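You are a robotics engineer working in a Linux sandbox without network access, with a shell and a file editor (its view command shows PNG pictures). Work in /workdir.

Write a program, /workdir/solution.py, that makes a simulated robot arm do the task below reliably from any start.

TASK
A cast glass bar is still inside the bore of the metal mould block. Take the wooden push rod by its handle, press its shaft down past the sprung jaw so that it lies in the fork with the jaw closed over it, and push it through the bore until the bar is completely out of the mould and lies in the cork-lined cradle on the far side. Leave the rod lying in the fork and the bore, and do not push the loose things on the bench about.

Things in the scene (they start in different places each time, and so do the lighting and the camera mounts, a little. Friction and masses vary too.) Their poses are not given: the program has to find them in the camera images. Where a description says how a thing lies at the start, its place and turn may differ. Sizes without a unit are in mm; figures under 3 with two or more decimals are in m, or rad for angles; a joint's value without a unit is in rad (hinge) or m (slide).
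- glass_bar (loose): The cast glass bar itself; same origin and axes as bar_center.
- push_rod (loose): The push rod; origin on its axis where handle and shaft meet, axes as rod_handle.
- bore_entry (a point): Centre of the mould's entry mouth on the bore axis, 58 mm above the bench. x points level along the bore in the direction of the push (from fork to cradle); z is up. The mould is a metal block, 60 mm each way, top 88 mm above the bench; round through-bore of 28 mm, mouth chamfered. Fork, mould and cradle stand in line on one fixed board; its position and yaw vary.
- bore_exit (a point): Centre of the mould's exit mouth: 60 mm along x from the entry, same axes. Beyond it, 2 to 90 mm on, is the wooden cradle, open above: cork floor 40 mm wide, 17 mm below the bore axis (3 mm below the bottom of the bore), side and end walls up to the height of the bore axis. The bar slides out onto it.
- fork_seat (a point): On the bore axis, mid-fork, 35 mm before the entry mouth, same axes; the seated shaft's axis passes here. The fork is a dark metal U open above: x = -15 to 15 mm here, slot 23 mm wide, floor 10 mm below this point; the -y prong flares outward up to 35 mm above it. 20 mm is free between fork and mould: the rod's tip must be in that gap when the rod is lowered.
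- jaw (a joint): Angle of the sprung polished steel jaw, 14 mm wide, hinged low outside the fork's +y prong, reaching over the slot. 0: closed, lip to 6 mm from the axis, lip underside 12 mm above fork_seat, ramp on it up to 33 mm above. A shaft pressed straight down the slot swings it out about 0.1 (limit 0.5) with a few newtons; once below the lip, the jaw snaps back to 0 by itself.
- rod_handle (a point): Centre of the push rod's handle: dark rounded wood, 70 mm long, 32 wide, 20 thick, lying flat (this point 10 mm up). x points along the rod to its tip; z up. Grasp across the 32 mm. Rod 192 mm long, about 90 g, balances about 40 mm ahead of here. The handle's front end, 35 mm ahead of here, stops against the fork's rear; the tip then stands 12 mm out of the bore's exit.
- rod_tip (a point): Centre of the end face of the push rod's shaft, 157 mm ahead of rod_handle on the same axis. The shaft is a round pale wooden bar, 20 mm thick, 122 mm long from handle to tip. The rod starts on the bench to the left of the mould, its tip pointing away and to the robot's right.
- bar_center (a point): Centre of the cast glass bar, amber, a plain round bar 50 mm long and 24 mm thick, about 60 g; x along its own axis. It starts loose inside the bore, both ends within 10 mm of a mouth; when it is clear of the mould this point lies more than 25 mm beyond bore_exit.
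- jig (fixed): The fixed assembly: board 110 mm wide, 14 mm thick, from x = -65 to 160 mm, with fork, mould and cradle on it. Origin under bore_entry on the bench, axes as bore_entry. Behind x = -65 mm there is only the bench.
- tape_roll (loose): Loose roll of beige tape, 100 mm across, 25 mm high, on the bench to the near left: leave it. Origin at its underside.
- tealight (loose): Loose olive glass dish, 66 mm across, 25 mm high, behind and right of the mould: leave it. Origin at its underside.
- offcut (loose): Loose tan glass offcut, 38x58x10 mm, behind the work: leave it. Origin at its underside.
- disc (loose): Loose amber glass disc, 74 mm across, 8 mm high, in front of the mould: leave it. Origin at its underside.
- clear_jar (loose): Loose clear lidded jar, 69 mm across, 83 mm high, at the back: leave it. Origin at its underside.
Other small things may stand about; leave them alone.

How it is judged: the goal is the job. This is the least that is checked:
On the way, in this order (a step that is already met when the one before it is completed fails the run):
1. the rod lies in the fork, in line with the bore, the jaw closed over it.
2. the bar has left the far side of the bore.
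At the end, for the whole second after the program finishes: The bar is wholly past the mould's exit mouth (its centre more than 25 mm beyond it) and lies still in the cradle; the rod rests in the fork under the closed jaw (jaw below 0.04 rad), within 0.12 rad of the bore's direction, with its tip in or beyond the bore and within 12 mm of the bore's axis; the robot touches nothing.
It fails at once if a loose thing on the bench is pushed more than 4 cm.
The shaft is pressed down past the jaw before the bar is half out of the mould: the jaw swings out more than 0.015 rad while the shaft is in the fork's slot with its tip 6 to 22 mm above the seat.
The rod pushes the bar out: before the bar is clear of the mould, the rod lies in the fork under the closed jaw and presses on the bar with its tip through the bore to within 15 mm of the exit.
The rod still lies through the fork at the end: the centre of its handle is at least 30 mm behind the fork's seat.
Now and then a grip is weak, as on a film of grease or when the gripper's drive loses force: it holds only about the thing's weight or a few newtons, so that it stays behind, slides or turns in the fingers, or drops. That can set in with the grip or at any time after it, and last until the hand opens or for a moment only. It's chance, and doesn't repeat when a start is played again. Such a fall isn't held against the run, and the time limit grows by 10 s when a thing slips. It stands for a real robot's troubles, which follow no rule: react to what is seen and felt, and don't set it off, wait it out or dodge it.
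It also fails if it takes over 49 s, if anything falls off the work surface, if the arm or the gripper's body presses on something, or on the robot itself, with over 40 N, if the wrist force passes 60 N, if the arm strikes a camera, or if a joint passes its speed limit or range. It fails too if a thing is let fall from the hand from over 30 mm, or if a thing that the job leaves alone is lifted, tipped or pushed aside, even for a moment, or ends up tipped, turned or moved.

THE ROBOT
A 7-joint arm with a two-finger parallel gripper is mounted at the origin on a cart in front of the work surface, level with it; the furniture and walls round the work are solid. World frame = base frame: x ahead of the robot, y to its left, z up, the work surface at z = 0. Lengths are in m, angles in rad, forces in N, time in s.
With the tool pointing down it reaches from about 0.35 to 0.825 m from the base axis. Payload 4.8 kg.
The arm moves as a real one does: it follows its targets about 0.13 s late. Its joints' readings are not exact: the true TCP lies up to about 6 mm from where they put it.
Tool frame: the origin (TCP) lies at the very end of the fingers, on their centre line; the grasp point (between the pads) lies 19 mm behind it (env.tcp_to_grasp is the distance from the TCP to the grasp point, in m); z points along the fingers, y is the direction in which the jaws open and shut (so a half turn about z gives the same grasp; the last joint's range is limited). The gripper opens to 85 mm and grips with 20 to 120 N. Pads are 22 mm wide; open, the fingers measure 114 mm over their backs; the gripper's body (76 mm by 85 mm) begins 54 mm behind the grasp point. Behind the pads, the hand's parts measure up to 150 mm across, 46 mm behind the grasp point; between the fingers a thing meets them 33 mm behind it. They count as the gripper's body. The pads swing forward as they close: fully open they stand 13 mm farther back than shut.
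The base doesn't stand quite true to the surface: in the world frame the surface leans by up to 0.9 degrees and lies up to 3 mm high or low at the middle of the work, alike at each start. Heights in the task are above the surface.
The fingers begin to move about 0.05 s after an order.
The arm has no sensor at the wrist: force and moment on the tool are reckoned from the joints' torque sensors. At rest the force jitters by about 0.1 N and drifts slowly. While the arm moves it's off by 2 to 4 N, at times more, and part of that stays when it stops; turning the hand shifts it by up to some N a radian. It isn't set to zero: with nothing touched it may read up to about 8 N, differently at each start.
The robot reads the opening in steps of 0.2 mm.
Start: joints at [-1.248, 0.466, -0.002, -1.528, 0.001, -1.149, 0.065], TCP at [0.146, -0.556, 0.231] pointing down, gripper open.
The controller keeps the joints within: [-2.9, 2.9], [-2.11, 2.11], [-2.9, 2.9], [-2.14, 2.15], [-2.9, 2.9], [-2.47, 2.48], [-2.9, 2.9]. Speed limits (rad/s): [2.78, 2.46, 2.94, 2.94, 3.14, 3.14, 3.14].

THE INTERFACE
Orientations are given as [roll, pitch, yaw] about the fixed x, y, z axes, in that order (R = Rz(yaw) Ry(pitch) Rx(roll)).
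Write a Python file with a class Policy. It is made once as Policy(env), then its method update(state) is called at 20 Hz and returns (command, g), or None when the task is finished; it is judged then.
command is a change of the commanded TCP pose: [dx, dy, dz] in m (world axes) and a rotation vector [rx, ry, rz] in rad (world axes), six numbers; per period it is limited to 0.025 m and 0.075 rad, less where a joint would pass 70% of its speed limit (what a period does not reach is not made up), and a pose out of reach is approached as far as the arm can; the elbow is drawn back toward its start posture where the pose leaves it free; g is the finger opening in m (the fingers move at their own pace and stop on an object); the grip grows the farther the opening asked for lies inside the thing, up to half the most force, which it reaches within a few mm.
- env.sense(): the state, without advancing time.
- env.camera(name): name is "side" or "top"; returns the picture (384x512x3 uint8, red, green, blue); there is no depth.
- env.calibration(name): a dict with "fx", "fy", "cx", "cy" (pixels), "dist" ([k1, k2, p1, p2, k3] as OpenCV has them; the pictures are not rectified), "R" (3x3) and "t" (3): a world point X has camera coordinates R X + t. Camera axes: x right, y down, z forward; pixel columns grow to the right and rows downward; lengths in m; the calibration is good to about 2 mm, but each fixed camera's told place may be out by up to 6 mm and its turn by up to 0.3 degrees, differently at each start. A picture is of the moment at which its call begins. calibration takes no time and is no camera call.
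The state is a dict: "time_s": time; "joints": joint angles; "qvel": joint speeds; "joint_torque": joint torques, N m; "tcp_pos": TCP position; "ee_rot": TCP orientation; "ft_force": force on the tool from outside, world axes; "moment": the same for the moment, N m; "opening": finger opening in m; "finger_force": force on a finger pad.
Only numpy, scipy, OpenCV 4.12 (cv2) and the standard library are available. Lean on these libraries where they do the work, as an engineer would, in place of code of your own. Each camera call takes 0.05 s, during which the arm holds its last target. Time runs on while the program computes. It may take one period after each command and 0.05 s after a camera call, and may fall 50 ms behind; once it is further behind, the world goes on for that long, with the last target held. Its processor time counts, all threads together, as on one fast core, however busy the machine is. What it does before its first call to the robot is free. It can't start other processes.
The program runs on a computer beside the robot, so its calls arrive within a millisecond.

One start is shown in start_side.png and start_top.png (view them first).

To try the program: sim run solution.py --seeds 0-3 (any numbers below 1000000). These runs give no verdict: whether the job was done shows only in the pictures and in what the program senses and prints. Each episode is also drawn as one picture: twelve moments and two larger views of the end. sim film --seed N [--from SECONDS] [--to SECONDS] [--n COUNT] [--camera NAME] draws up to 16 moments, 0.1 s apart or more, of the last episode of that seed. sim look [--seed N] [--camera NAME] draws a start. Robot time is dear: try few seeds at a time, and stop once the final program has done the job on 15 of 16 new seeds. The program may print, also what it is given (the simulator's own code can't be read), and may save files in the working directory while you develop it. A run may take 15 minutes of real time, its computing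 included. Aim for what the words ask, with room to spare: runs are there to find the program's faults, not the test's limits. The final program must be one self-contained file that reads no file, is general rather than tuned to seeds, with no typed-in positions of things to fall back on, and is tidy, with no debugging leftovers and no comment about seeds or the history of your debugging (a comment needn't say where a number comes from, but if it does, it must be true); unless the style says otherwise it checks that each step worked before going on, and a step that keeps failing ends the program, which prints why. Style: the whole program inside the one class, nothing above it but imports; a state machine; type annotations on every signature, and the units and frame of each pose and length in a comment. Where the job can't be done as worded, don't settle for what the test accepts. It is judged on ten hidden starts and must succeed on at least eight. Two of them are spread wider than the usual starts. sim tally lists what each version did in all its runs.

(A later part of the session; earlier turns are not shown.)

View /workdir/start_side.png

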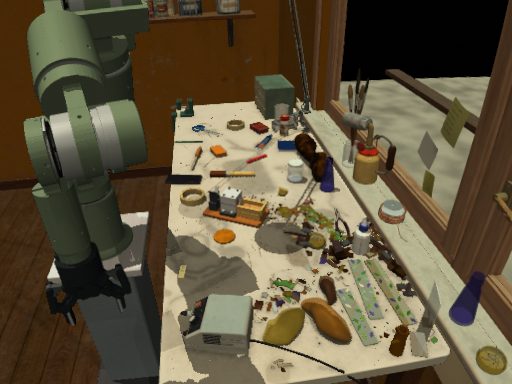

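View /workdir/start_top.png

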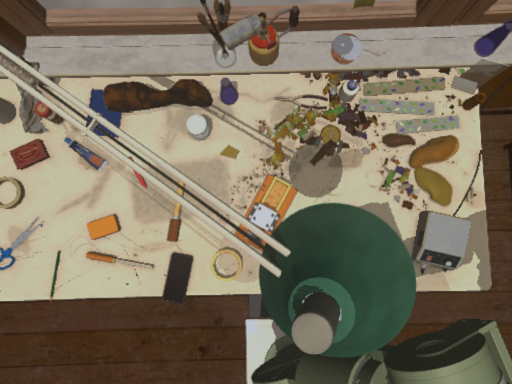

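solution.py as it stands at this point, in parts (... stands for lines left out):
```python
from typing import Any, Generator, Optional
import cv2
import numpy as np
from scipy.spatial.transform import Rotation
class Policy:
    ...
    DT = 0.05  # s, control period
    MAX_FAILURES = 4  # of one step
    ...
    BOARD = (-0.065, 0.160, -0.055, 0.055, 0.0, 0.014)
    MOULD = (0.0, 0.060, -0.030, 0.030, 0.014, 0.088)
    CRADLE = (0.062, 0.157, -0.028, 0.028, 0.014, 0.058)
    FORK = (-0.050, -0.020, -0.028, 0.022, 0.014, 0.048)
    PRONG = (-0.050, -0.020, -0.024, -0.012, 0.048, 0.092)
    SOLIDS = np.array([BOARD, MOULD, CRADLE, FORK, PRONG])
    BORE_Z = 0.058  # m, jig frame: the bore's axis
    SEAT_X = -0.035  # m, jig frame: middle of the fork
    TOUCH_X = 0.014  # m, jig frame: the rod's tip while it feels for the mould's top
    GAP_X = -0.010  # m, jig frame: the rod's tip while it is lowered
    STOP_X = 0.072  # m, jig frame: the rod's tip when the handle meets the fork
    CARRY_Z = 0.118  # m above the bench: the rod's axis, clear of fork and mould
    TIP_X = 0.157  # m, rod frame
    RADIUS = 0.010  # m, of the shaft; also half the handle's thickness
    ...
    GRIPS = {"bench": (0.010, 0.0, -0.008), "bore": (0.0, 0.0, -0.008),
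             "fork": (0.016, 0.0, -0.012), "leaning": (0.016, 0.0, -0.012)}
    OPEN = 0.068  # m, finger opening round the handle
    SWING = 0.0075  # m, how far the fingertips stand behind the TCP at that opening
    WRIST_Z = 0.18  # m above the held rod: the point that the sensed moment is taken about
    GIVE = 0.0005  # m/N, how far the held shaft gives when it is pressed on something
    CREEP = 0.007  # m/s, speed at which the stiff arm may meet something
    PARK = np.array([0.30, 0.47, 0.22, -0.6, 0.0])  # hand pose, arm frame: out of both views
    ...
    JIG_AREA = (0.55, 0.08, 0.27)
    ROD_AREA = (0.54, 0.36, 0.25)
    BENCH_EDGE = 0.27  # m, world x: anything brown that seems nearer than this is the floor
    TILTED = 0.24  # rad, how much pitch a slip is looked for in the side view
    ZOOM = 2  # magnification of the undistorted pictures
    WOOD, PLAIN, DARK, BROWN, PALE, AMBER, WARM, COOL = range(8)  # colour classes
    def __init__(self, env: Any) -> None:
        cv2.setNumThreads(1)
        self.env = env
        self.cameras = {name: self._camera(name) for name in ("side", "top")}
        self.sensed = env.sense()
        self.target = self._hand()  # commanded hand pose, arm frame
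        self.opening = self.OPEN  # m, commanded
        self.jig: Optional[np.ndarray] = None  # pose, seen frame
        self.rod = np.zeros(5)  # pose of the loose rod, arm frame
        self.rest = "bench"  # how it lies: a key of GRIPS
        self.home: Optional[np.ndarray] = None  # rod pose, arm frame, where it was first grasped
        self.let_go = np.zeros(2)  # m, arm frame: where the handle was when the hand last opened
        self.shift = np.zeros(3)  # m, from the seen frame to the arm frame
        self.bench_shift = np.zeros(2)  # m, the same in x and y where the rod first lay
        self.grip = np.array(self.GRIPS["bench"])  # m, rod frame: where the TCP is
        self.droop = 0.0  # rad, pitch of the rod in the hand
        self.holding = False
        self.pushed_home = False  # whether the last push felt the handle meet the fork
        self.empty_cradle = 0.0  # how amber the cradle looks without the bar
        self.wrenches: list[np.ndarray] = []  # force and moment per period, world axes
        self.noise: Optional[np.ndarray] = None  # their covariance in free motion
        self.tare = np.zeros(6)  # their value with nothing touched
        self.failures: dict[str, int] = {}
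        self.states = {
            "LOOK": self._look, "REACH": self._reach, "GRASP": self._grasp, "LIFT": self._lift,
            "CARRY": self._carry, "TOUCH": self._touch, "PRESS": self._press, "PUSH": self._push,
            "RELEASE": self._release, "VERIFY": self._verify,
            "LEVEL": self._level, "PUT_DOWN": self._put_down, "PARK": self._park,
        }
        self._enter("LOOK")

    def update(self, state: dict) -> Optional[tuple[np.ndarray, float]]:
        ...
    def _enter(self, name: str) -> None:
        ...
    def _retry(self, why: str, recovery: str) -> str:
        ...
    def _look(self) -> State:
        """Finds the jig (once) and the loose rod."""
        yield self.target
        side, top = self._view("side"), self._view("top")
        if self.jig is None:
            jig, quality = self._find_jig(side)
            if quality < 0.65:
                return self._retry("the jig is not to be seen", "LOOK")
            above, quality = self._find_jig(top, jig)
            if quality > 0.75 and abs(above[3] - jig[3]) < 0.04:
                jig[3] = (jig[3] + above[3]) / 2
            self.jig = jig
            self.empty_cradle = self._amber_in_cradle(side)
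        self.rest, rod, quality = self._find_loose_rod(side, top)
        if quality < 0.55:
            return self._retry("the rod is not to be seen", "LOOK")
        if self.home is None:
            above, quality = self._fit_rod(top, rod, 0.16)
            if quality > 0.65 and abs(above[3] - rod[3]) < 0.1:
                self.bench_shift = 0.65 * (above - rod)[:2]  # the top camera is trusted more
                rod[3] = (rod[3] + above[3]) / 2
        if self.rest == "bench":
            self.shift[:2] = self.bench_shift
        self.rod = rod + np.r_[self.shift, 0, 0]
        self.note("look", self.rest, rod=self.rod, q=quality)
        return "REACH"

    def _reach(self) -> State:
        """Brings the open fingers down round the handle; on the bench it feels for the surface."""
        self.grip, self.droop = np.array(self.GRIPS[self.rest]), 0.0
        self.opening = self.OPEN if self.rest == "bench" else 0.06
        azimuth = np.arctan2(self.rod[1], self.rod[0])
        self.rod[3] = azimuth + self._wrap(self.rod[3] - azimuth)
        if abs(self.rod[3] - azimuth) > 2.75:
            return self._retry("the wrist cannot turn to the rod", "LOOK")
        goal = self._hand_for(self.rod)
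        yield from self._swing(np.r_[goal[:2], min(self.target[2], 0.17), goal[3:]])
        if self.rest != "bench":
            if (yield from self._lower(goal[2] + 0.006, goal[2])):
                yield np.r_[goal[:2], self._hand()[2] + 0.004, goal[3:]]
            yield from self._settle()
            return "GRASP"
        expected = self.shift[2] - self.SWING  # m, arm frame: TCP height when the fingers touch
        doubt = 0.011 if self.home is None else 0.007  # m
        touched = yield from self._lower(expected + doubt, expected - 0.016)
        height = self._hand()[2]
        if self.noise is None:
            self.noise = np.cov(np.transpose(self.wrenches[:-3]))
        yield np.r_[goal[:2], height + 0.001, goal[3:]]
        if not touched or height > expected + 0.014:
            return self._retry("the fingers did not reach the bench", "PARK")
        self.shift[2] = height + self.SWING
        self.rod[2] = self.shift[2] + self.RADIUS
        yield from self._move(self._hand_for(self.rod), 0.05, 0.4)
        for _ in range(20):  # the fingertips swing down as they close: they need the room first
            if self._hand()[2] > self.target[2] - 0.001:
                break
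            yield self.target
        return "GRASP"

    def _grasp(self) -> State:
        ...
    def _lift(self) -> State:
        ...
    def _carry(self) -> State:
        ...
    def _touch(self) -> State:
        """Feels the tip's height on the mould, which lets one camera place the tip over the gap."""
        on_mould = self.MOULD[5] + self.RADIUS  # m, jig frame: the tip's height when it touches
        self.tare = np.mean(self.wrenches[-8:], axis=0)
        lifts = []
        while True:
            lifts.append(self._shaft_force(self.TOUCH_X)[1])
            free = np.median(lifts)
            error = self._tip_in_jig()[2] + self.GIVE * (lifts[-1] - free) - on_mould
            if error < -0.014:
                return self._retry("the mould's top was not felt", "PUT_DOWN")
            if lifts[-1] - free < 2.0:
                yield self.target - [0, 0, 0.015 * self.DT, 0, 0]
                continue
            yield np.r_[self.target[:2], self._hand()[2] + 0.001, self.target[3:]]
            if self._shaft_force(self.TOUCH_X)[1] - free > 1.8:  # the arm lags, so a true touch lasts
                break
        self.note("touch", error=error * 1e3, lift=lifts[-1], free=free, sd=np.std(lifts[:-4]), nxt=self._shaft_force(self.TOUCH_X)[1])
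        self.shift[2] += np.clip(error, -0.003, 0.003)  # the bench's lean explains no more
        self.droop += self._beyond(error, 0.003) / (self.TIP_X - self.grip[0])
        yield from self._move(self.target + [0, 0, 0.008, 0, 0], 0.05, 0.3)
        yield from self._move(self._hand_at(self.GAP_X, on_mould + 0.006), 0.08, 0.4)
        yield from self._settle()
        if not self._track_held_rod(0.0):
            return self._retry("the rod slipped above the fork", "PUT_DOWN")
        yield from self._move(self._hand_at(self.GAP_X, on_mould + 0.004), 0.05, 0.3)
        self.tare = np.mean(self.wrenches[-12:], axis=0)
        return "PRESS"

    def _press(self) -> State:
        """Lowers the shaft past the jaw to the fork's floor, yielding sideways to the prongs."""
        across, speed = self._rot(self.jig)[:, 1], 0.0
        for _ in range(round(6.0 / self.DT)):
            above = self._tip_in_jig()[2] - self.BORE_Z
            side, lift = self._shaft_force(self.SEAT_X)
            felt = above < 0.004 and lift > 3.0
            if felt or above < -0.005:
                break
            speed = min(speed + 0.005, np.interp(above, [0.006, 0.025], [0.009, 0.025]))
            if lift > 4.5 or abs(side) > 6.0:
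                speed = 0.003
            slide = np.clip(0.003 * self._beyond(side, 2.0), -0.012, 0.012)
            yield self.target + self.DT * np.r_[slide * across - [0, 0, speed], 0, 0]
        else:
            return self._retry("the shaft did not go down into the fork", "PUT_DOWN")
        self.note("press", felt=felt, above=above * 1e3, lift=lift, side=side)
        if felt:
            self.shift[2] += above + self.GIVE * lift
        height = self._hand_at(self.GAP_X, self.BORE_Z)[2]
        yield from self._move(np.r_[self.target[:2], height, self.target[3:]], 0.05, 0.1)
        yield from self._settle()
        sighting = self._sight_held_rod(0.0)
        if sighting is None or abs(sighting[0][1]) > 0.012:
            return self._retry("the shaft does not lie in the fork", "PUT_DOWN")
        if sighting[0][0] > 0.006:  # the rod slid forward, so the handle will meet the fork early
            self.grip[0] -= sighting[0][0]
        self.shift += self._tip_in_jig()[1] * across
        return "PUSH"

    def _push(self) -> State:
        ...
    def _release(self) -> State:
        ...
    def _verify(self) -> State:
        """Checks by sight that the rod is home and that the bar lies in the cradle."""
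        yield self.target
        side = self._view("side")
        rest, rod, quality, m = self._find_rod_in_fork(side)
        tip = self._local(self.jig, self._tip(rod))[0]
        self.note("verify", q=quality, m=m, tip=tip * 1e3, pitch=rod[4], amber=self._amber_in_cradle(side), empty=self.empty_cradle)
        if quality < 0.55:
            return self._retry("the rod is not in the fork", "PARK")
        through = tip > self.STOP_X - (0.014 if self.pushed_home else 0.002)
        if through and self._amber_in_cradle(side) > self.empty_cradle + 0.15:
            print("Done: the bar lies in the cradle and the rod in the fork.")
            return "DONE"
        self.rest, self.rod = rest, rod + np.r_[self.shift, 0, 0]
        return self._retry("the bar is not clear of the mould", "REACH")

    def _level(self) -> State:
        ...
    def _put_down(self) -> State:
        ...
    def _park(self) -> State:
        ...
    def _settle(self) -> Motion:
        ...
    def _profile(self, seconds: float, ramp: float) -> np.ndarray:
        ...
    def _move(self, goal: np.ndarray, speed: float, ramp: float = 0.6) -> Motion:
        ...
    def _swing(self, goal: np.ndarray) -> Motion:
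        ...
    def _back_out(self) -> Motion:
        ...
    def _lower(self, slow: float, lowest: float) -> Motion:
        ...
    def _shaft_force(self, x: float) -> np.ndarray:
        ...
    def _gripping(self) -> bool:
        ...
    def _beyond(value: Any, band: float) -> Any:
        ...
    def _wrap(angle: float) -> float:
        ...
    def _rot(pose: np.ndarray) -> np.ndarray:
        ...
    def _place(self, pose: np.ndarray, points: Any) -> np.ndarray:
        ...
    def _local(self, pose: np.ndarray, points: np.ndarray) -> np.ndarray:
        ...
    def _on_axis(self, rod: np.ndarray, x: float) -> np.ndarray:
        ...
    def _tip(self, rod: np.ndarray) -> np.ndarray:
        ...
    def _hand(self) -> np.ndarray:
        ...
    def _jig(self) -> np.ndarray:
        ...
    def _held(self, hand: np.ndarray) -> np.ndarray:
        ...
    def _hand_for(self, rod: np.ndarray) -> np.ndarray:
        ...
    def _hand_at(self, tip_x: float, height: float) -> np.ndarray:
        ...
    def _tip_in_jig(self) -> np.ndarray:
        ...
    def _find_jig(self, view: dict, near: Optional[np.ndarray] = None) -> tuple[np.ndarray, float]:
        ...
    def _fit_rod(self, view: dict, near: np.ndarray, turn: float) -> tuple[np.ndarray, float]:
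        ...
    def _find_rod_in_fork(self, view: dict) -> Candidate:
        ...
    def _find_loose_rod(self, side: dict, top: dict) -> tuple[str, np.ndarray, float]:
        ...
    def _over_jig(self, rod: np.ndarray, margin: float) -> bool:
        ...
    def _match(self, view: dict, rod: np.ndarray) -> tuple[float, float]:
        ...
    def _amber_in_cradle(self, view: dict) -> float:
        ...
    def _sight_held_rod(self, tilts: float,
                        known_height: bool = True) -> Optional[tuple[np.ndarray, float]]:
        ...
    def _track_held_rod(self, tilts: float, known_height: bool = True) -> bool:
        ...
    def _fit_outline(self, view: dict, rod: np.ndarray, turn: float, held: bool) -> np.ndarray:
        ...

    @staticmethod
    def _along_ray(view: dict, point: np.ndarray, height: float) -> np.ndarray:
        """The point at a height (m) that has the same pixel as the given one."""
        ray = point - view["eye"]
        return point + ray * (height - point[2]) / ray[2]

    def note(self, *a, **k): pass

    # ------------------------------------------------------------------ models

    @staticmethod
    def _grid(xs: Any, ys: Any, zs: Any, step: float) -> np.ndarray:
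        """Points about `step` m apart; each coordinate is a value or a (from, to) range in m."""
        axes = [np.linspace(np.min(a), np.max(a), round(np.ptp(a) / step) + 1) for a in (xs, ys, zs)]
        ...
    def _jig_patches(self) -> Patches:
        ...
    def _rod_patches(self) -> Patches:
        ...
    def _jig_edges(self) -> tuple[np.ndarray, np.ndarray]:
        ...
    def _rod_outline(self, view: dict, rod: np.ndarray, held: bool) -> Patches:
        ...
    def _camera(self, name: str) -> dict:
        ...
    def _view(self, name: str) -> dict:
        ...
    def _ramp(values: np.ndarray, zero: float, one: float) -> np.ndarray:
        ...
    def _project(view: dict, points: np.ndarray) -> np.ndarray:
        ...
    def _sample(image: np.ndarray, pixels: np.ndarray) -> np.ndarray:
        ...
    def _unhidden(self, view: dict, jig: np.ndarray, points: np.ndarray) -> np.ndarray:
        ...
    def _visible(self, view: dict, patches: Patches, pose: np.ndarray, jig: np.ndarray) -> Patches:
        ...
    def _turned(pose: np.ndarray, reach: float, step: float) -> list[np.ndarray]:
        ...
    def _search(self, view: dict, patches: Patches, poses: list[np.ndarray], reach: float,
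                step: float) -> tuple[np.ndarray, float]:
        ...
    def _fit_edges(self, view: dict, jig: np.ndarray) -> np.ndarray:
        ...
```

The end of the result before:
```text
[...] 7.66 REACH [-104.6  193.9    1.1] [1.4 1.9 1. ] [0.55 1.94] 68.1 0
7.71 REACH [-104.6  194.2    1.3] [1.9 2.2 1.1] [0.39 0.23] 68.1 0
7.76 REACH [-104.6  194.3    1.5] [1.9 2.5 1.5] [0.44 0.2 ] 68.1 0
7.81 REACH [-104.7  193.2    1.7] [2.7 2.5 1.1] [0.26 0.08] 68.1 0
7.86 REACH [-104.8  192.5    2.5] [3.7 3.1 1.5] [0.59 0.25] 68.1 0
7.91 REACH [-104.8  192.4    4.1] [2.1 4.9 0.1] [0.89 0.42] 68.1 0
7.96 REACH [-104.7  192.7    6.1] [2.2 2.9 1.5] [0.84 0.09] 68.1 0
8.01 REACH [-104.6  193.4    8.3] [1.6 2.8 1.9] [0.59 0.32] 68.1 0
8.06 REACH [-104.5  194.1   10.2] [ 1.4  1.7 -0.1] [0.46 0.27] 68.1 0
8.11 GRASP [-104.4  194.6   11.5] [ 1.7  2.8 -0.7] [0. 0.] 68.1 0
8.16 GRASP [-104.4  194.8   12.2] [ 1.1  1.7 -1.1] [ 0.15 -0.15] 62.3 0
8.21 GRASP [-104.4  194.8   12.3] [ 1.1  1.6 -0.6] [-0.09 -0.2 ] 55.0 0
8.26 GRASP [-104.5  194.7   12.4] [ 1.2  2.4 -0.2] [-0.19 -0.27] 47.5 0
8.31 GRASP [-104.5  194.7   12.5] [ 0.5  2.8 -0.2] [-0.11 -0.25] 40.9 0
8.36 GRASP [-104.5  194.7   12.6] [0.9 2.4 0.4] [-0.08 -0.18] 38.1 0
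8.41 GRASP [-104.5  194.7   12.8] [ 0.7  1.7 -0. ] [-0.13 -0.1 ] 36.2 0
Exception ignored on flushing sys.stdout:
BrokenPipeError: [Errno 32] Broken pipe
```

```bash
cd /workdir; cat > jaw.py <<'E'
import pickle,glob,numpy as np
np.set_printoptions(precision=1,suppress=True,linewidth=200,floatmode='fixed',sign=' ')
H=np.arange(32,-1,-2.);print('   ',H)
for k in (0,1,4,5,7,8,10,11,12,14,16):
    L=[l for l in pickle.load(open(f'data/run{k}.pkl','rb'))['log'] if l[0]=='PRESS'];t=L[-1][1]['time_s'];L=[l for l in L if l[1]['time_s']>t-3.3]
    z=np.array([l[5][2] for l in L])*1e3-58;i=z.argmin();z=z[:i][::-1];f=np.array([l[4][1] for l in L])[:i][::-1]
    print('%2d s'%k,np.interp(H,z,f[:,0]));print('   l',np.interp(H,z,f[:,1]))
E
python3 jaw.py
```

```text
    [ 32.0  30.0  28.0  26.0  24.0  22.0  20.0  18.0  16.0  14.0  12.0  10.0   8.0   6.0   4.0   2.0   0.0]
 0 s [-0.1  0.0  0.0 -0.3 -0.4 -0.4 -0.5 -0.8 -0.8 -0.5 -0.4 -0.6 -0.8 -0.1  0.1  0.1 -0.4]
   l [ 0.8  0.2  0.0  0.6  1.2  0.8  0.5  0.8  0.8  0.7  0.2  0.2  0.6  0.4  0.4  0.6  2.2]
 1 s [-0.2 -0.1  0.0 -0.1 -0.0  0.3  1.7  2.8  2.5  1.6  1.1  1.0  0.9  2.6  2.3  1.0  0.9]
   l [ 1.1  1.0  0.8  0.7  1.0  1.7  2.7  2.9  0.9  0.5  1.5  1.0  0.9  0.1  1.4 -0.2  2.8]
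 4 s [ 0.0 -0.0  0.1  0.0  0.2  0.4  1.5  3.0  3.2  1.6  0.6  0.3 -0.0 -0.1  0.2 -0.1  0.2]
   l [ 0.0 -0.1  0.0  0.1  0.2  0.3  1.6  1.5  0.6 -0.1  0.2  0.2 -0.1 -0.0  0.0 -0.2  1.3]
 5 s [-0.0 -0.4 -0.8 -0.1 -0.5 -0.2 -0.8  0.3  2.3  0.9  1.6  1.9  2.2  2.5  1.3  1.0  2.3]
   l [ 0.2  0.4  0.6  0.2  1.0  0.6  0.6  0.6  0.5  0.3  0.6  0.7  0.5  0.5  0.9  0.5  2.0]
 7 s [-0.4 -0.8 -0.8 -0.4 -0.7 -1.1  0.7  1.1  0.6  0.4  0.3 -0.1 -0.2  0.2 -0.9 -0.9 -0.5]
   l [-0.0 -0.4 -0.4 -0.0  0.6  0.7  1.6  0.9  0.2  0.5  0.2  0.1  0.2 -0.0 -0.6 -0.6  1.4]
 8 s [-0.0 -0.0  0.0 -0.0  0.1 -0.4  1.0  2.0  1.5  0.7  1.1  0.9  0.8  0.6  0.6  0.4  0.3]
   l [-0.0 -0.1  0.1  0.1  0.2  0.8  1.3  1.3  0.5  0.0  0.2  0.3  0.4  0.1  0.1 -0.0  1.2]
10 s [ 0.1 -0.6 -0.5 -0.6 -0.5 -0.2 -0.8 -0.9 -0.5 -0.5 -0.5 -0.6 -0.4 -0.2 -0.1 -0.1 -0.2]
   l [-0.2  0.6  0.4  1.0  0.7 -0.4  0.3  0.8 -0.1 -0.1 -0.0  0.1 -0.3  0.4  0.1  0.6  2.3]
11 s [ 0.1  0.1  0.1 -0.4 -0.5 -0.6 -0.5 -0.5 -0.5 -0.6 -0.5 -0.4 -0.3 -0.6 -1.5 -2.3 -2.7]
   l [ 1.1  0.7  1.1  0.9  1.2  0.6  0.7  0.6  0.8  0.2  0.9  0.7  0.7  0.6  0.5  0.2  0.0]
12 s [-0.2  0.4  0.5  0.2 -0.8 -0.4  0.6  0.5 -0.3 -0.0  0.1 -0.6  0.3 -0.2  0.5  0.1 -0.6]
   l [-0.6  0.9  0.9  0.4  0.2  1.3  2.5  2.3  0.6  1.3  1.4 -0.4  1.5  0.1  1.0  0.3  1.4]
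14 s [-0.1 -0.0  0.1  0.3 -0.5 -0.7 -0.4 -0.5 -0.7 -0.9 -0.6 -0.5 -0.4 -0.3  0.1  0.1 -0.4]
   l [-0.2 -0.1  0.3  0.5  0.8  0.5  0.6  0.3 -0.1 -0.4 -0.0 -0.2 -0.1 -0.3  0.1  0.1  2.1]
16 s [ 0.1  0.2  0.4  0.3  0.0 -0.4 -0.4  0.4  0.4 -0.5 -0.3 -0.3 -0.4  0.1  0.3  0.3  0.4]
   l [-0.2 -0.1  0.1 -0.0  0.2  0.6  0.2  0.5  0.1  0.0  0.0 -0.2 -0.4 -0.2 -0.1  0.1  1.9]
```

```bash
cd /workdir; python3 - <<'E'
import re
s=open('solution.py').read()
def rep(a,b,new):
    global s
    i=s.index(a);j=s.index(b,i);s=s[:i]+new+s[j:]
def sub(a,b):
    global s
    assert a in s,a
    s=s.replace(a,b)
rep("        lifts = []\n","        self.shift[2] += np.clip(error",'''        lifts, squeeze = [], self.sensed["finger_force"]
        while True:
            lifts.append(self._shaft_force(self.TOUCH_X)[1])
            lift = lifts[-1] - np.median(lifts)
            error = self._tip_in_jig()[2] + self.GIVE * lift - on_mould
            pads_agree = abs(self.sensed["finger_force"] - squeeze) > 0.1
            if lift > (2.0 if pads_agree else 4.0):
                break
            if error < -0.014:
                return self._retry("the mould's top was not felt", "PUT_DOWN")
            yield self.target - [0, 0, 0.015 * self.DT, 0, 0]
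        yield np.r_[self.target[:2], self._hand()[2] + 0.001, self.target[3:]]
''')
sub("felt = above < 0.004 and","felt = above < 0.002 and")
sub("self.bench_shift = np.zeros(2)  # m, the same in x and y where the rod first lay","self.bench_shift = np.zeros(3)  # m, the same for the rod on the bench")
sub("self.bench_shift = 0.65","self.bench_shift[:2] = 0.65")
sub("self.shift[:2] = self.bench_shift","self.shift = self.bench_shift.copy()")
sub("        self.shift[2] = height + self.SWING\n","        self.shift[2] = self.bench_shift[2] = height + self.SWING\n")
sub('''        if self.rest != "bench":
            if (yield from self._lower(goal[2] + 0.006, goal[2])):
''','''        felt_before = self.home is not None and np.linalg.norm((self.rod - self.felt_at)[:2]) < 0.04
        if self.rest != "bench" or felt_before:
            if (yield from self._lower(goal[2] + 0.006, goal[2] + 0.001)):
''')
sub("self.home is not None and np.linalg.norm((self.rod - self.felt_at)[:2]) < 0.04","np.linalg.norm(self.rod[:2] - self.felt_at) < 0.04")
sub("        self.rod[2] = self.shift[2] + self.RADIUS\n","        self.felt_at, self.rod[2] = self.rod[:2].copy(), self.shift[2] + self.RADIUS\n")
sub("        self.let_go = np.zeros(2)","        self.felt_at = np.zeros(2)  # m, arm frame: where the bench's height was last felt\n        self.let_go = np.zeros(2)")
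s=re.sub(r'\n *(for f, sc in [^\n]*)?self\.note\([^\n]*','',s)
sub("    def note(self, *a, **k): pass\n\n","")
sub("rest, rod, quality, m = ","rest, rod, quality, _ = ")
open('solution.py','w').write(s)
E
cat solution.py; awk 'length>100' solution.py | wc -l
```

```text
from typing import Any, Generator, Optional

import cv2
import numpy as np
from scipy.spatial.transform import Rotation


class Policy:
    """Takes the push rod, presses it into the fork and pushes the glass bar out of the mould.

    A state machine: each state is a generator that yields one hand target per period and returns
    the name of the next state.

    Units are m, rad, s, N and N m. A pose is [x, y, z, yaw, pitch] (positive pitch lowers +x).
    Frames:
      arm   the world as the joint readings give it;
      seen  the world as the side camera gives it, bench at z = 0; arm = seen + self.shift;
      jig   origin on the bench under the bore's entry, x along the push, z up;
      rod   origin at the handle's centre, x toward the tip, z up;
      hand  origin at the TCP, x along the held rod, z up the fingers.
    """

    State = Generator[np.ndarray, None, str]
    Motion = Generator[np.ndarray, None, Any]
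    Patches = list[tuple[np.ndarray, int, float]]  # points (m, model frame), colour class, weight
    # How a loose rod lies, its pose (seen frame), and how well its colours and its outline fit.
    Candidate = tuple[str, np.ndarray, float, float]

    DT = 0.05  # s, control period
    MAX_FAILURES = 4  # of one step

    # Jig parts as boxes (x0, x1, y0, y1, z0, z1); m, jig frame.
    BOARD = (-0.065, 0.160, -0.055, 0.055, 0.0, 0.014)
    MOULD = (0.0, 0.060, -0.030, 0.030, 0.014, 0.088)
    CRADLE = (0.062, 0.157, -0.028, 0.028, 0.014, 0.058)
    FORK = (-0.050, -0.020, -0.028, 0.022, 0.014, 0.048)
    PRONG = (-0.050, -0.020, -0.024, -0.012, 0.048, 0.092)
    SOLIDS = np.array([BOARD, MOULD, CRADLE, FORK, PRONG])
    BORE_Z = 0.058  # m, jig frame: the bore's axis
    SEAT_X = -0.035  # m, jig frame: middle of the fork
    TOUCH_X = 0.014  # m, jig frame: the rod's tip while it feels for the mould's top
    GAP_X = -0.010  # m, jig frame: the rod's tip while it is lowered
    STOP_X = 0.072  # m, jig frame: the rod's tip when the handle meets the fork
    CARRY_Z = 0.118  # m above the bench: the rod's axis, clear of fork and mould

    TIP_X = 0.157  # m, rod frame
    RADIUS = 0.010  # m, of the shaft; also half the handle's thickness
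    # Where the TCP is put (m, rod frame), by how the loose rod lies. A leaning rod's height is
    # uncertain, so it is taken deep; one in the bore is taken well behind the fork.
    GRIPS = {"bench": (0.010, 0.0, -0.008), "bore": (0.0, 0.0, -0.008),
             "fork": (0.016, 0.0, -0.012), "leaning": (0.016, 0.0, -0.012)}
    OPEN = 0.068  # m, finger opening round the handle
    SWING = 0.0075  # m, how far the fingertips stand behind the TCP at that opening
    WRIST_Z = 0.18  # m above the held rod: the point that the sensed moment is taken about
    GIVE = 0.0005  # m/N, how far the held shaft gives when it is pressed on something
    CREEP = 0.007  # m/s, speed at which the stiff arm may meet something
    PARK = np.array([0.30, 0.47, 0.22, -0.6, 0.0])  # hand pose, arm frame: out of both views

    # Squares (x, y, half side; m, world frame) that are searched at the start.
    JIG_AREA = (0.55, 0.08, 0.27)
    ROD_AREA = (0.54, 0.36, 0.25)
    BENCH_EDGE = 0.27  # m, world x: anything brown that seems nearer than this is the floor
    TILTED = 0.24  # rad, how much pitch a slip is looked for in the side view
    ZOOM = 2  # magnification of the undistorted pictures
    WOOD, PLAIN, DARK, BROWN, PALE, AMBER, WARM, COOL = range(8)  # colour classes

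    def __init__(self, env: Any) -> None:
        cv2.setNumThreads(1)
        self.env = env
        self.cameras = {name: self._camera(name) for name in ("side", "top")}
        self.sensed = env.sense()
        self.target = self._hand()  # commanded hand pose, arm frame
        self.opening = self.OPEN  # m, commanded
        self.jig: Optional[np.ndarray] = None  # pose, seen frame
        self.rod = np.zeros(5)  # pose of the loose rod, arm frame
        self.rest = "bench"  # how it lies: a key of GRIPS
        self.home: Optional[np.ndarray] = None  # rod pose, arm frame, where it was first grasped
        self.felt_at = np.zeros(2)  # m, arm frame: where the bench's height was last felt
        self.let_go = np.zeros(2)  # m, arm frame: where the handle was when the hand last opened
        self.shift = np.zeros(3)  # m, from the seen frame to the arm frame
        self.bench_shift = np.zeros(3)  # m, the same for the rod on the bench
        self.grip = np.array(self.GRIPS["bench"])  # m, rod frame: where the TCP is
        self.droop = 0.0  # rad, pitch of the rod in the hand
        self.holding = False
        self.pushed_home = False  # whether the last push felt the handle meet the fork
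        self.empty_cradle = 0.0  # how amber the cradle looks without the bar
        self.wrenches: list[np.ndarray] = []  # force and moment per period, world axes
        self.noise: Optional[np.ndarray] = None  # their covariance in free motion
        self.tare = np.zeros(6)  # their value with nothing touched
        self.failures: dict[str, int] = {}
        self.states = {
            "LOOK": self._look, "REACH": self._reach, "GRASP": self._grasp, "LIFT": self._lift,
            "CARRY": self._carry, "TOUCH": self._touch, "PRESS": self._press, "PUSH": self._push,
            "RELEASE": self._release, "VERIFY": self._verify,
            "LEVEL": self._level, "PUT_DOWN": self._put_down, "PARK": self._park,
        }
        self._enter("LOOK")

    def update(self, state: dict) -> Optional[tuple[np.ndarray, float]]:
        self.sensed = state
        self.wrenches.append(np.r_[state["ft_force"], state["moment"]])
        if self.holding and state["opening"] < 0.012:
            self._enter(self._retry("the rod left the hand", "PARK"))
        while self.name in self.states:
            try:
                target = next(self.steps)
            except StopIteration as end:
                self._enter(end.value)
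                continue
            turn = Rotation.from_matrix(self._rot(target) @ self._rot(self.target).T)
            command = np.r_[target[:3] - self.target[:3], turn.as_rotvec()]
            self.target = target.copy()
            return command, self.opening
        return None

    def _enter(self, name: str) -> None:
        self.name = name
        if name in self.states:
            self.steps = self.states[name]()

    def _retry(self, why: str, recovery: str) -> str:
        """Counts a failure of the present step and names the state to go on with."""
        count = self.failures[self.name] = self.failures.get(self.name, 0) + 1
        if count >= self.MAX_FAILURES:
            print(f"Giving up: {self.name} failed {count} times, last because {why}.")
            return "FAILED"
        print(f"{self.name}: {why}; going on with {recovery}.")
        return recovery

    # ------------------------------------------------------------------ states

    def _look(self) -> State:
        """Finds the jig (once) and the loose rod."""
        yield self.target
        side, top = self._view("side"), self._view("top")
        if self.jig is None:
            jig, quality = self._find_jig(side)
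            if quality < 0.65:
                return self._retry("the jig is not to be seen", "LOOK")
            above, quality = self._find_jig(top, jig)
            if quality > 0.75 and abs(above[3] - jig[3]) < 0.04:
                jig[3] = (jig[3] + above[3]) / 2
            self.jig = jig
            self.empty_cradle = self._amber_in_cradle(side)
        self.rest, rod, quality = self._find_loose_rod(side, top)
        if quality < 0.55:
            return self._retry("the rod is not to be seen", "LOOK")
        if self.home is None:
            above, quality = self._fit_rod(top, rod, 0.16)
            if quality > 0.65 and abs(above[3] - rod[3]) < 0.1:
                self.bench_shift[:2] = 0.65 * (above - rod)[:2]  # the top camera is trusted more
                rod[3] = (rod[3] + above[3]) / 2
        if self.rest == "bench":
            self.shift = self.bench_shift.copy()
        self.rod = rod + np.r_[self.shift, 0, 0]
        return "REACH"

    def _reach(self) -> State:
        """Brings the open fingers down round the handle; on the bench it feels for the surface."""
        self.grip, self.droop = np.array(self.GRIPS[self.rest]), 0.0
        self.opening = self.OPEN if self.rest == "bench" else 0.06
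        azimuth = np.arctan2(self.rod[1], self.rod[0])
        self.rod[3] = azimuth + self._wrap(self.rod[3] - azimuth)
        if abs(self.rod[3] - azimuth) > 2.75:
            return self._retry("the wrist cannot turn to the rod", "LOOK")
        goal = self._hand_for(self.rod)
        yield from self._swing(np.r_[goal[:2], min(self.target[2], 0.17), goal[3:]])
        felt_before = np.linalg.norm(self.rod[:2] - self.felt_at) < 0.04
        if self.rest != "bench" or felt_before:
            if (yield from self._lower(goal[2] + 0.006, goal[2] + 0.001)):
                yield np.r_[goal[:2], self._hand()[2] + 0.004, goal[3:]]
            yield from self._settle()
            return "GRASP"
        expected = self.shift[2] - self.SWING  # m, arm frame: TCP height when the fingers touch
        doubt = 0.011 if self.home is None else 0.007  # m
        touched = yield from self._lower(expected + doubt, expected - 0.016)
        height = self._hand()[2]
        if self.noise is None:
            self.noise = np.cov(np.transpose(self.wrenches[:-3]))
        yield np.r_[goal[:2], height + 0.001, goal[3:]]
        if not touched or height > expected + 0.014:
            return self._retry("the fingers did not reach the bench", "PARK")
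        self.shift[2] = self.bench_shift[2] = height + self.SWING
        self.felt_at, self.rod[2] = self.rod[:2].copy(), self.shift[2] + self.RADIUS
        yield from self._move(self._hand_for(self.rod), 0.05, 0.4)
        for _ in range(20):  # the fingertips swing down as they close: they need the room first
            if self._hand()[2] > self.target[2] - 0.001:
                break
            yield self.target
        return "GRASP"

    def _grasp(self) -> State:
        """Closes the fingers on the handle; on a rod in the fork the hand yields sideways."""
        across, guided = self._rot(self.target)[:, 1], self.rest in ("fork", "bore")
        self.tare = self.wrenches[-1]
        self.opening, clamped = 0.064, 0  # m; periods with the full grip asked for
        while clamped < 4:
            step = 0.006 if self.opening > 0.041 else 0.001 if guided else 0.002  # m per period
            self.opening -= step
            if self.opening < 0.012 or self.opening < min(self.sensed["opening"], 0.036) - 0.006:
                self.opening, clamped = 0.0, clamped + 1
            push = (self.wrenches[-1] - self.tare)[:3] @ across if guided else 0.0
            slide = np.clip(0.002 * self._beyond(push, 4.0), -0.015, 0.015)
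            target = self.target + self.DT * np.r_[slide * across, 0, 0]
            if self.sensed["finger_force"] > 2.0:  # the held rod must not be pressed down
                target[2] = max(target[2], self._hand()[2] - 0.0005)
            yield target
        if self.sensed["opening"] < 0.016:
            return self._retry("the fingers missed the handle", "PARK")
        if not self._gripping():
            return self._retry("the grip is not firm", "GRASP")
        if self.rest == "bench" and self.sensed["opening"] < 0.024:
            self.rod[2] += 0.006  # it fell on its narrow side, which puts its axis higher
        self.grip[2] = self._local(self.rod, self._hand()[:3])[2]
        if self.home is None:
            self.home = self._held(self._hand())
        self.holding = True
        return "LEVEL" if guided else "LIFT"

    def _lift(self) -> State:
        """Raises the rod and checks that it came along."""
        rod = self._held(self.target)
        rod[2], rod[4] = self.shift[2] + self.CARRY_Z, 0.0
        yield from self._move(self._hand_for(rod), 0.25)
        yield from self._settle()
        if not self._track_held_rod(self.TILTED, known_height=self.rest == "bench"):
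            return self._retry("the rod slipped as it was lifted", "PUT_DOWN")
        return "CARRY"

    def _carry(self) -> State:
        """Carries the rod over the fork, with its tip above the mould."""
        for target in self._move(self._hand_at(self.TOUCH_X, self.CARRY_Z), 0.25):
            if not self._gripping():
                return self._retry("the grip went weak", "PUT_DOWN")
            yield target
        yield from self._settle()
        if not self._track_held_rod(self.TILTED):
            return self._retry("the rod slipped on the way to the fork", "PUT_DOWN")
        yield from self._move(self._hand_at(self.TOUCH_X, self.CARRY_Z), 0.05, 0.3)
        return "TOUCH"

    def _touch(self) -> State:
        """Feels the tip's height on the mould, which lets one camera place the tip over the gap."""
        on_mould = self.MOULD[5] + self.RADIUS  # m, jig frame: the tip's height when it touches
        self.tare = np.mean(self.wrenches[-8:], axis=0)
        lifts, squeeze = [], self.sensed["finger_force"]
        while True:
            lifts.append(self._shaft_force(self.TOUCH_X)[1])
            lift = lifts[-1] - np.median(lifts)
            error = self._tip_in_jig()[2] + self.GIVE * lift - on_mould
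            pads_agree = abs(self.sensed["finger_force"] - squeeze) > 0.1
            if lift > (2.0 if pads_agree else 4.0):
                break
            if error < -0.014:
                return self._retry("the mould's top was not felt", "PUT_DOWN")
            yield self.target - [0, 0, 0.015 * self.DT, 0, 0]
        yield np.r_[self.target[:2], self._hand()[2] + 0.001, self.target[3:]]
        self.shift[2] += np.clip(error, -0.003, 0.003)  # the bench's lean explains no more
        self.droop += self._beyond(error, 0.003) / (self.TIP_X - self.grip[0])
        yield from self._move(self.target + [0, 0, 0.008, 0, 0], 0.05, 0.3)
        yield from self._move(self._hand_at(self.GAP_X, on_mould + 0.006), 0.08, 0.4)
        yield from self._settle()
        if not self._track_held_rod(0.0):
            return self._retry("the rod slipped above the fork", "PUT_DOWN")
        yield from self._move(self._hand_at(self.GAP_X, on_mould + 0.004), 0.05, 0.3)
        self.tare = np.mean(self.wrenches[-12:], axis=0)
        return "PRESS"

    def _press(self) -> State:
        """Lowers the shaft past the jaw to the fork's floor, yielding sideways to the prongs."""
        across, speed = self._rot(self.jig)[:, 1], 0.0
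        for _ in range(round(6.0 / self.DT)):
            above = self._tip_in_jig()[2] - self.BORE_Z
            side, lift = self._shaft_force(self.SEAT_X)
            felt = above < 0.002 and lift > 3.0
            if felt or above < -0.005:
                break
            speed = min(speed + 0.005, np.interp(above, [0.006, 0.025], [0.009, 0.025]))
            if lift > 4.5 or abs(side) > 6.0:
                speed = 0.003
< truncated lines 281-577 >
...""
        x, y, _ = self._local(self.jig, self._place(rod, self._grid((0.04, 0.15), 0, 0, 0.01))).T
        return bool(np.any((abs(y) < self.MOULD[3] + margin)
                           & (x > self.FORK[0] - margin) & (x < self.CRADLE[1] + margin)))

    def _match(self, view: dict, rod: np.ndarray) -> tuple[float, float]:
        """How well the rod's colours and its outline (0 to 1 each) fit at a pose, seen frame."""
        colours, outline = (self._search(view, self._visible(view, patches, rod, self.jig), [rod], 0.002, 0.002)[1]
                            for patches in (self._rod_patches(), self._rod_outline(view, rod, False)))
        return colours, outline

    def _amber_in_cradle(self, view: dict) -> float:
        """The most amber (0 to 1) that the top of a bar lying in the cradle would cover."""
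        bar = self._grid((0.08, 0.124), 0.0, 0.06, 0.004)  # m, jig frame
        return self._search(view, [(bar, self.AMBER, 1.0)], [self.jig], 0.008, 0.002)[1]

    def _sight_held_rod(self, tilts: float,
                        known_height: bool = True) -> Optional[tuple[np.ndarray, float]]:
        """How the held rod differs in the side view from where it should be; None if it is gone.

        Returns its offset (m, rod axes) and its extra pitch (rad), sought within +-`tilts`; the
        pads fix its yaw. One view cannot tell height from distance, so either the rod's height or
        else its sideways place is taken as known.
        """
        self.sensed = self.env.sense()
        expected = self._held(self._hand()) - np.r_[self.shift, 0, 0]
        view = self._view("side")
        rod = self._fit_outline(view, expected, tilts, held=True)
        shaft = self._visible(view, self._rod_patches()[1:2], rod, self.jig)
        if self._search(view, shaft, [rod], 0.0, 1.0)[1] < 0.6:
            return None
        tilt = rod[4] - expected[4]
        if abs(tilt) < 0.07:  # no more than the fit's own error
            tilt = 0.0
        expected[4] += tilt
        eye, middle = self._local(expected, np.array([view["eye"], self._on_axis(rod, 0.1)]))
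        known = 2 if known_height else 1
        middle -= (middle - eye) * middle[known] / (middle - eye)[known]
        return middle - [0.1, 0, 0], tilt

    def _track_held_rod(self, tilts: float, known_height: bool = True) -> bool:
        """Corrects the grip and the camera's shift by sight; False if the grip is no longer good."""
        sighting = self._sight_held_rod(tilts, known_height)
        if sighting is None or not self._gripping():
            return False
        offset, tilt = sighting
        grip = self.grip - offset * [1, 0, 1]
        if abs(self.droop + tilt) > 0.18 or abs(grip[0]) > 0.025:
            return False
        self.grip, self.droop = grip, self.droop + tilt
        self.shift -= offset[1] * self._rot(self._hand() * [0, 0, 0, 1, 0])[:, 1]
        return True

    def _fit_outline(self, view: dict, rod: np.ndarray, turn: float, held: bool) -> np.ndarray:
        """Sharpens a rod pose in x, y and by up to `turn` rad in pitch (if held) or yaw."""
        angle = np.eye(5)[4 if held else 3]
        for scale, extra in ((1.0, self._rod_patches()[1:2]), (0.15, [])):
            outline = self._visible(view, self._rod_outline(view, rod, held) + extra, rod, self.jig)
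            middle = self._on_axis(rod, 0.1)
            poses = [rod + change * angle for change in np.unique(np.linspace(-1, 1, 13) * turn * scale)]
            for pose in poses:  # each turns about the pixel of the shaft's middle
                moved = self._on_axis(pose, 0.1)
                pose[:3] += self._along_ray(view, middle, moved[2]) - moved
            reach = scale * (0.028 if held else 0.016)
            rod, _ = self._search(view, outline, poses, reach, reach / 14)
        return rod

    @staticmethod
    def _along_ray(view: dict, point: np.ndarray, height: float) -> np.ndarray:
        """The point at a height (m) that has the same pixel as the given one."""
        ray = point - view["eye"]
        return point + ray * (height - point[2]) / ray[2]

    # ------------------------------------------------------------------ models

    @staticmethod
    def _grid(xs: Any, ys: Any, zs: Any, step: float) -> np.ndarray:
        """Points about `step` m apart; each coordinate is a value or a (from, to) range in m."""
        axes = [np.linspace(np.min(a), np.max(a), round(np.ptp(a) / step) + 1) for a in (xs, ys, zs)]
        return np.stack(np.meshgrid(*axes, indexing="ij"), -1).reshape(-1, 3)

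    def _jig_patches(self) -> Patches:
        grid = self._grid
        board = np.vstack([grid((-0.058, 0.153), y, 0.014, 0.015) for y in (-0.049, 0.049)]
                          + [grid(-0.058, (-0.035, 0.035), 0.014, 0.015)])
        bench = np.vstack([grid((-0.065, 0.16), -0.065, 0.0, 0.025),
                           grid((-0.065, 0.16), 0.07, 0.014, 0.025),
                           grid(-0.078, (-0.05, 0.05), 0.01, 0.025),
                           grid(0.172, (-0.05, 0.05), 0.0, 0.025)])
        mould = np.vstack([grid((0.006, 0.054), (-0.024, 0.024), 0.088, 0.024),
                           grid((0.006, 0.054), -0.03, (0.03, 0.07), 0.024)])
        cradle = grid((0.07, 0.15), (-0.022, 0.022), 0.058, 0.022)
        fork = grid((-0.043, -0.027), -0.028, (0.022, 0.07), 0.016)
        return [(board, self.WOOD, 1.0), (cradle, self.PALE, 1.0), (mould, self.PLAIN, 1.0),
                (fork, self.DARK, 0.5), (bench, self.PLAIN, 1.0)]

    def _rod_patches(self) -> Patches:
        grid = self._grid
        handle = grid((-0.026, 0.026), (-0.007, 0.007), 0.005, 0.013)
        shaft = grid((0.055, 0.151), 0.0, 0.0, 0.008)
        ends = [[-0.05, 0, 0], [0.041, 0, 0], [0.172, 0, 0]]  # the middle one is the metal ferrule
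        around = np.vstack([grid((-0.03, 0.15), y, 0.0, 0.03) for y in (-0.033, 0.033)] + [ends])
        return [(handle, self.BROWN, 1.0), (shaft, self.PALE, 1.0), (around, self.PLAIN, 1.0)]

    def _jig_edges(self) -> tuple[np.ndarray, np.ndarray]:
        """Points (m, jig frame) about 4 mm apart on the jig's plainest edges, and their tangents."""
        x0, x1, y0, _, _, top = self.MOULD
        lines = [((x, y0, 0.025), (x, y0, top)) for x in (x0, x1)]
        for x0, x1, y0, y1, _, top in (self.BOARD, self.MOULD, self.CRADLE):
            corners = [(x0, y0, top), (x1, y0, top), (x1, y1, top), (x0, y1, top)]
            lines += zip(corners, corners[1:] + corners[:1])
        rows = [self._grid(*zip(a, b), 0.004)[1:-1] for a, b in lines]
        tangents = [np.tile(np.sign(row[1] - row[0]), (len(row), 1)) for row in rows]
        return np.vstack(rows), np.vstack(tangents)

    def _rod_outline(self, view: dict, rod: np.ndarray, held: bool) -> Patches:
        """Points just inside and just outside the rod's wood, as seen from a view's eye."""
        eye, x = self._local(rod, view["eye"]), np.array([1.0, 0, 0])
        left = np.cross(eye, x) / np.linalg.norm(eye[1:])
        front = np.cross(x, left)
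        corner = np.sign(left) * [0, 0.009, 0.003] + 0.007 * left  # of the rounded handle
        ahead = x * np.linalg.norm(eye) / np.linalg.norm(eye[1:])  # looks as long as `left`
        sides, ends = [], []  # (point on the outline, outward direction)
        for sign in (-1, 1):
            sides += [(at * x + sign * self.RADIUS * left, sign * left)
                      for at in np.linspace(0.052, 0.15, 24)]
            sides += [(at * x + sign * corner, sign * left)
                      for at in np.linspace(-0.03, 0.03, 0 if held else 14)]
        far = np.sign(self.TIP_X - eye[0])  # which half of the tip's rim is the outline
        for a in np.linspace(-0.7, 0.7, 5):
            for at, sign, half in ((0.035, 1, 1), (0.047, -1, 1), (self.TIP_X, 1, far)):
                rim = self.RADIUS * (np.sin(a) * left + half * np.cos(a) * front)
                ends.append((at * x + rim, sign * ahead))
            ends += [] if held else [(np.array([-0.035, 0.015 * a, 0.007]), -ahead)]
        return [(np.array([point + side * 0.0025 * out for point, out in part]), colour, weight)
                for part, weight in ((sides, 1.0), (ends, 0.6))
                for side, colour in ((-1, self.WARM), (1, self.COOL))]

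    # ------------------------------------------------------------------ pictures

    def _camera(self, name: str) -> dict:
        """Pinhole model and resampling maps for an enlarged, undistorted crop of the work area."""
        told = self.env.calibration(name)
        matrix = np.array([[told["fx"], 0, told["cx"]], [0, told["fy"], told["cy"]], [0, 0, 1]])
        placing = np.c_[told["R"], told["t"]]
        zoomed = np.diag([self.ZOOM, self.ZOOM, 1.0]) @ matrix
        area = self._grid((0.2, 0.85), (-0.25, 0.65), (0.0, 0.15), 0.15)  # m, world frame
        pixels = self._project({"P": zoomed @ placing}, area)
        zoomed[:2, 2] -= pixels.min(0)
        size = tuple(int(n) for n in np.ptp(pixels, axis=0))
        maps = cv2.initUndistortRectifyMap(matrix, np.asarray(told["dist"]), None, zoomed, size,
                                           cv2.CV_32FC1)
        return {"P": zoomed @ placing, "eye": -placing[:, :3].T @ placing[:, 3], "maps": maps}

    def _view(self, name: str) -> dict:
        """A new picture, scaled so that the bench is white, with a map of each colour class."""
        camera = self.cameras[name]
        rgb = cv2.remap(self.env.camera(name), *camera["maps"], cv2.INTER_CUBIC).astype(np.float32)
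        if "white" not in camera:
            area = self._grid((0.35, 0.75), (-0.1, 0.45), 0.0, 0.01)  # m, world frame
            bench = self._sample(rgb, self._project(camera, area)[None])[0]
            camera["white"] = np.median(bench[bench.sum(1) > np.median(bench.sum(1))], axis=0)
            camera["black"] = np.percentile(rgb[::3, ::3].min(2), 0.5)
        rgb = np.maximum(rgb - camera["black"], 0) / (camera["white"] - camera["black"])
        red, green, blue = cv2.split(cv2.log(rgb + 0.05))
        wood = self._ramp(red - blue, 0.2, 0.5) * self._ramp(red - green, -0.05, 0.08)
        dark = self._ramp(green, -0.7, -1.1)
        brown = dark * self._ramp(red - blue, 0.1, 0.35) * self._ramp(red - green, 0.05, 0.25)
        pale = wood * self._ramp(red - green, 0.55, 0.4)
        amber = self._ramp(red - blue, 0.6, 1.8)
        classes = [cv2.GaussianBlur(c, (0, 0), self.ZOOM)
                   for c in (wood, 1 - wood, dark * (1 - wood), brown, pale, amber)]
        warm = (self._ramp(red - blue, 0.0, 0.8) + self._ramp(rgb[..., 2], 1.0, 0.2)) / 2
        return {**camera, "rgb": rgb, "classes": classes + [warm, 1 - warm]}

    @staticmethod
    def _ramp(values: np.ndarray, zero: float, one: float) -> np.ndarray:
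        return np.clip((values - zero) / (one - zero), 0, 1)

    @staticmethod
    def _project(view: dict, points: np.ndarray) -> np.ndarray:
        """Pixels of points (m, the view's own world frame)."""
        scaled = points @ view["P"][:, :3].T + view["P"][:, 3]
        return scaled[..., :2] / scaled[..., 2:]

    @staticmethod
    def _sample(image: np.ndarray, pixels: np.ndarray) -> np.ndarray:
        return cv2.remap(image, pixels.astype(np.float32), None, cv2.INTER_LINEAR)

    def _unhidden(self, view: dict, jig: np.ndarray, points: np.ndarray) -> np.ndarray:
        """Which points (m, in the frame that the jig's pose is given in) the jig does not hide."""
        start = self._local(jig, points)[:, None]
        ray = self._local(jig, view["eye"]) - start
        ray /= np.linalg.norm(ray, axis=-1, keepdims=True)
        low, high = (self.SOLIDS[:, 0::2] - start) / ray, (self.SOLIDS[:, 1::2] - start) / ray
        inside = np.maximum(low, high).min(-1) - np.maximum(np.minimum(low, high).max(-1), 0)
        return (inside < 0.002).all(1)

    def _visible(self, view: dict, patches: Patches, pose: np.ndarray, jig: np.ndarray) -> Patches:
        kept = [(points[self._unhidden(view, jig, self._place(pose, points))], colour, weight)
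                for points, colour, weight in patches]
        return [patch for patch in kept if len(patch[0])]

    @staticmethod
    def _turned(pose: np.ndarray, reach: float, step: float) -> list[np.ndarray]:
        return [pose + [0, 0, 0, turn, 0] for turn in np.arange(-reach, reach + step / 2, step)]

    def _search(self, view: dict, patches: Patches, poses: list[np.ndarray], reach: float,
                step: float) -> tuple[np.ndarray, float]:
        """The best colour match (pose, 0 to 1) among poses, each moved level by up to `reach` m."""
        moves = self._grid((-reach, reach), (-reach, reach), 0.0, step)
        lens, offset = view["P"][:, :3], view["P"][:, 3:]
        moved = (lens @ moves.T).astype(np.float32)[:, None]
        scores = np.zeros((len(poses), len(moves)))
        for row, pose in zip(scores, poses):
            for points, colour, weight in patches:
                placed = lens @ self._place(pose, points).T + offset
                u, v, w = placed.astype(np.float32)[..., None] + moved
                matches = cv2.remap(view["classes"][colour], u / w, v / w, cv2.INTER_LINEAR)
                row += weight * matches.mean(0)
        i, j = np.unravel_index(scores.argmax(), scores.shape)
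        total = sum(weight for _, _, weight in patches)
        return poses[i] + np.r_[moves[j], 0, 0], scores[i, j] / max(total, 1.0)

    def _fit_edges(self, view: dict, jig: np.ndarray) -> np.ndarray:
        """The nearby jig pose whose edges lie on the most contrast."""
        points, tangents = self._jig_edges()
        shown = self._unhidden(view, jig, self._place(jig, points))
        points, tangents = points[shown], tangents[shown]
        free = np.diag([0.012, 0.014, 0, 0.14, 0])[[0, 1, 3]]  # m, rad: how far the pose may change
        trials = self._grid((-1, 1), (-1, 1), (-1, 1), 0.1).astype(np.float32)
        rows = np.tile(np.arange(len(points), dtype=np.float32), (len(trials), 1))
        across = np.linspace(-16, 16, 129)[:, None]  # pixels along an edge's normal, 4 samples each
        for span in (free, 0.2 * free):
            pixels = self._project(view, self._place(jig, points))
            along = self._project(view, self._place(jig, points + 0.001 * tangents)) - pixels
            normals = along[:, ::-1] * [1, -1] / np.linalg.norm(along, axis=1, keepdims=True)
            strips = self._sample(view["rgb"], pixels[:, None] + across * normals[:, None])
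            contrast = np.linalg.norm(strips[:, 10:] - strips[:, :-10], axis=2)
            contrast /= contrast + 0.4
            slides = [((self._project(view, self._place(jig + change, points)) - pixels)
                       * normals).sum(1) for change in span]
            columns = 4 * trials @ np.float32(slides) + (contrast.shape[1] - 1) / 2
            scores = cv2.remap(contrast, columns, rows, cv2.INTER_LINEAR).mean(1)
            jig = jig + trials[scores.argmax()] @ span
        return jig
11
```

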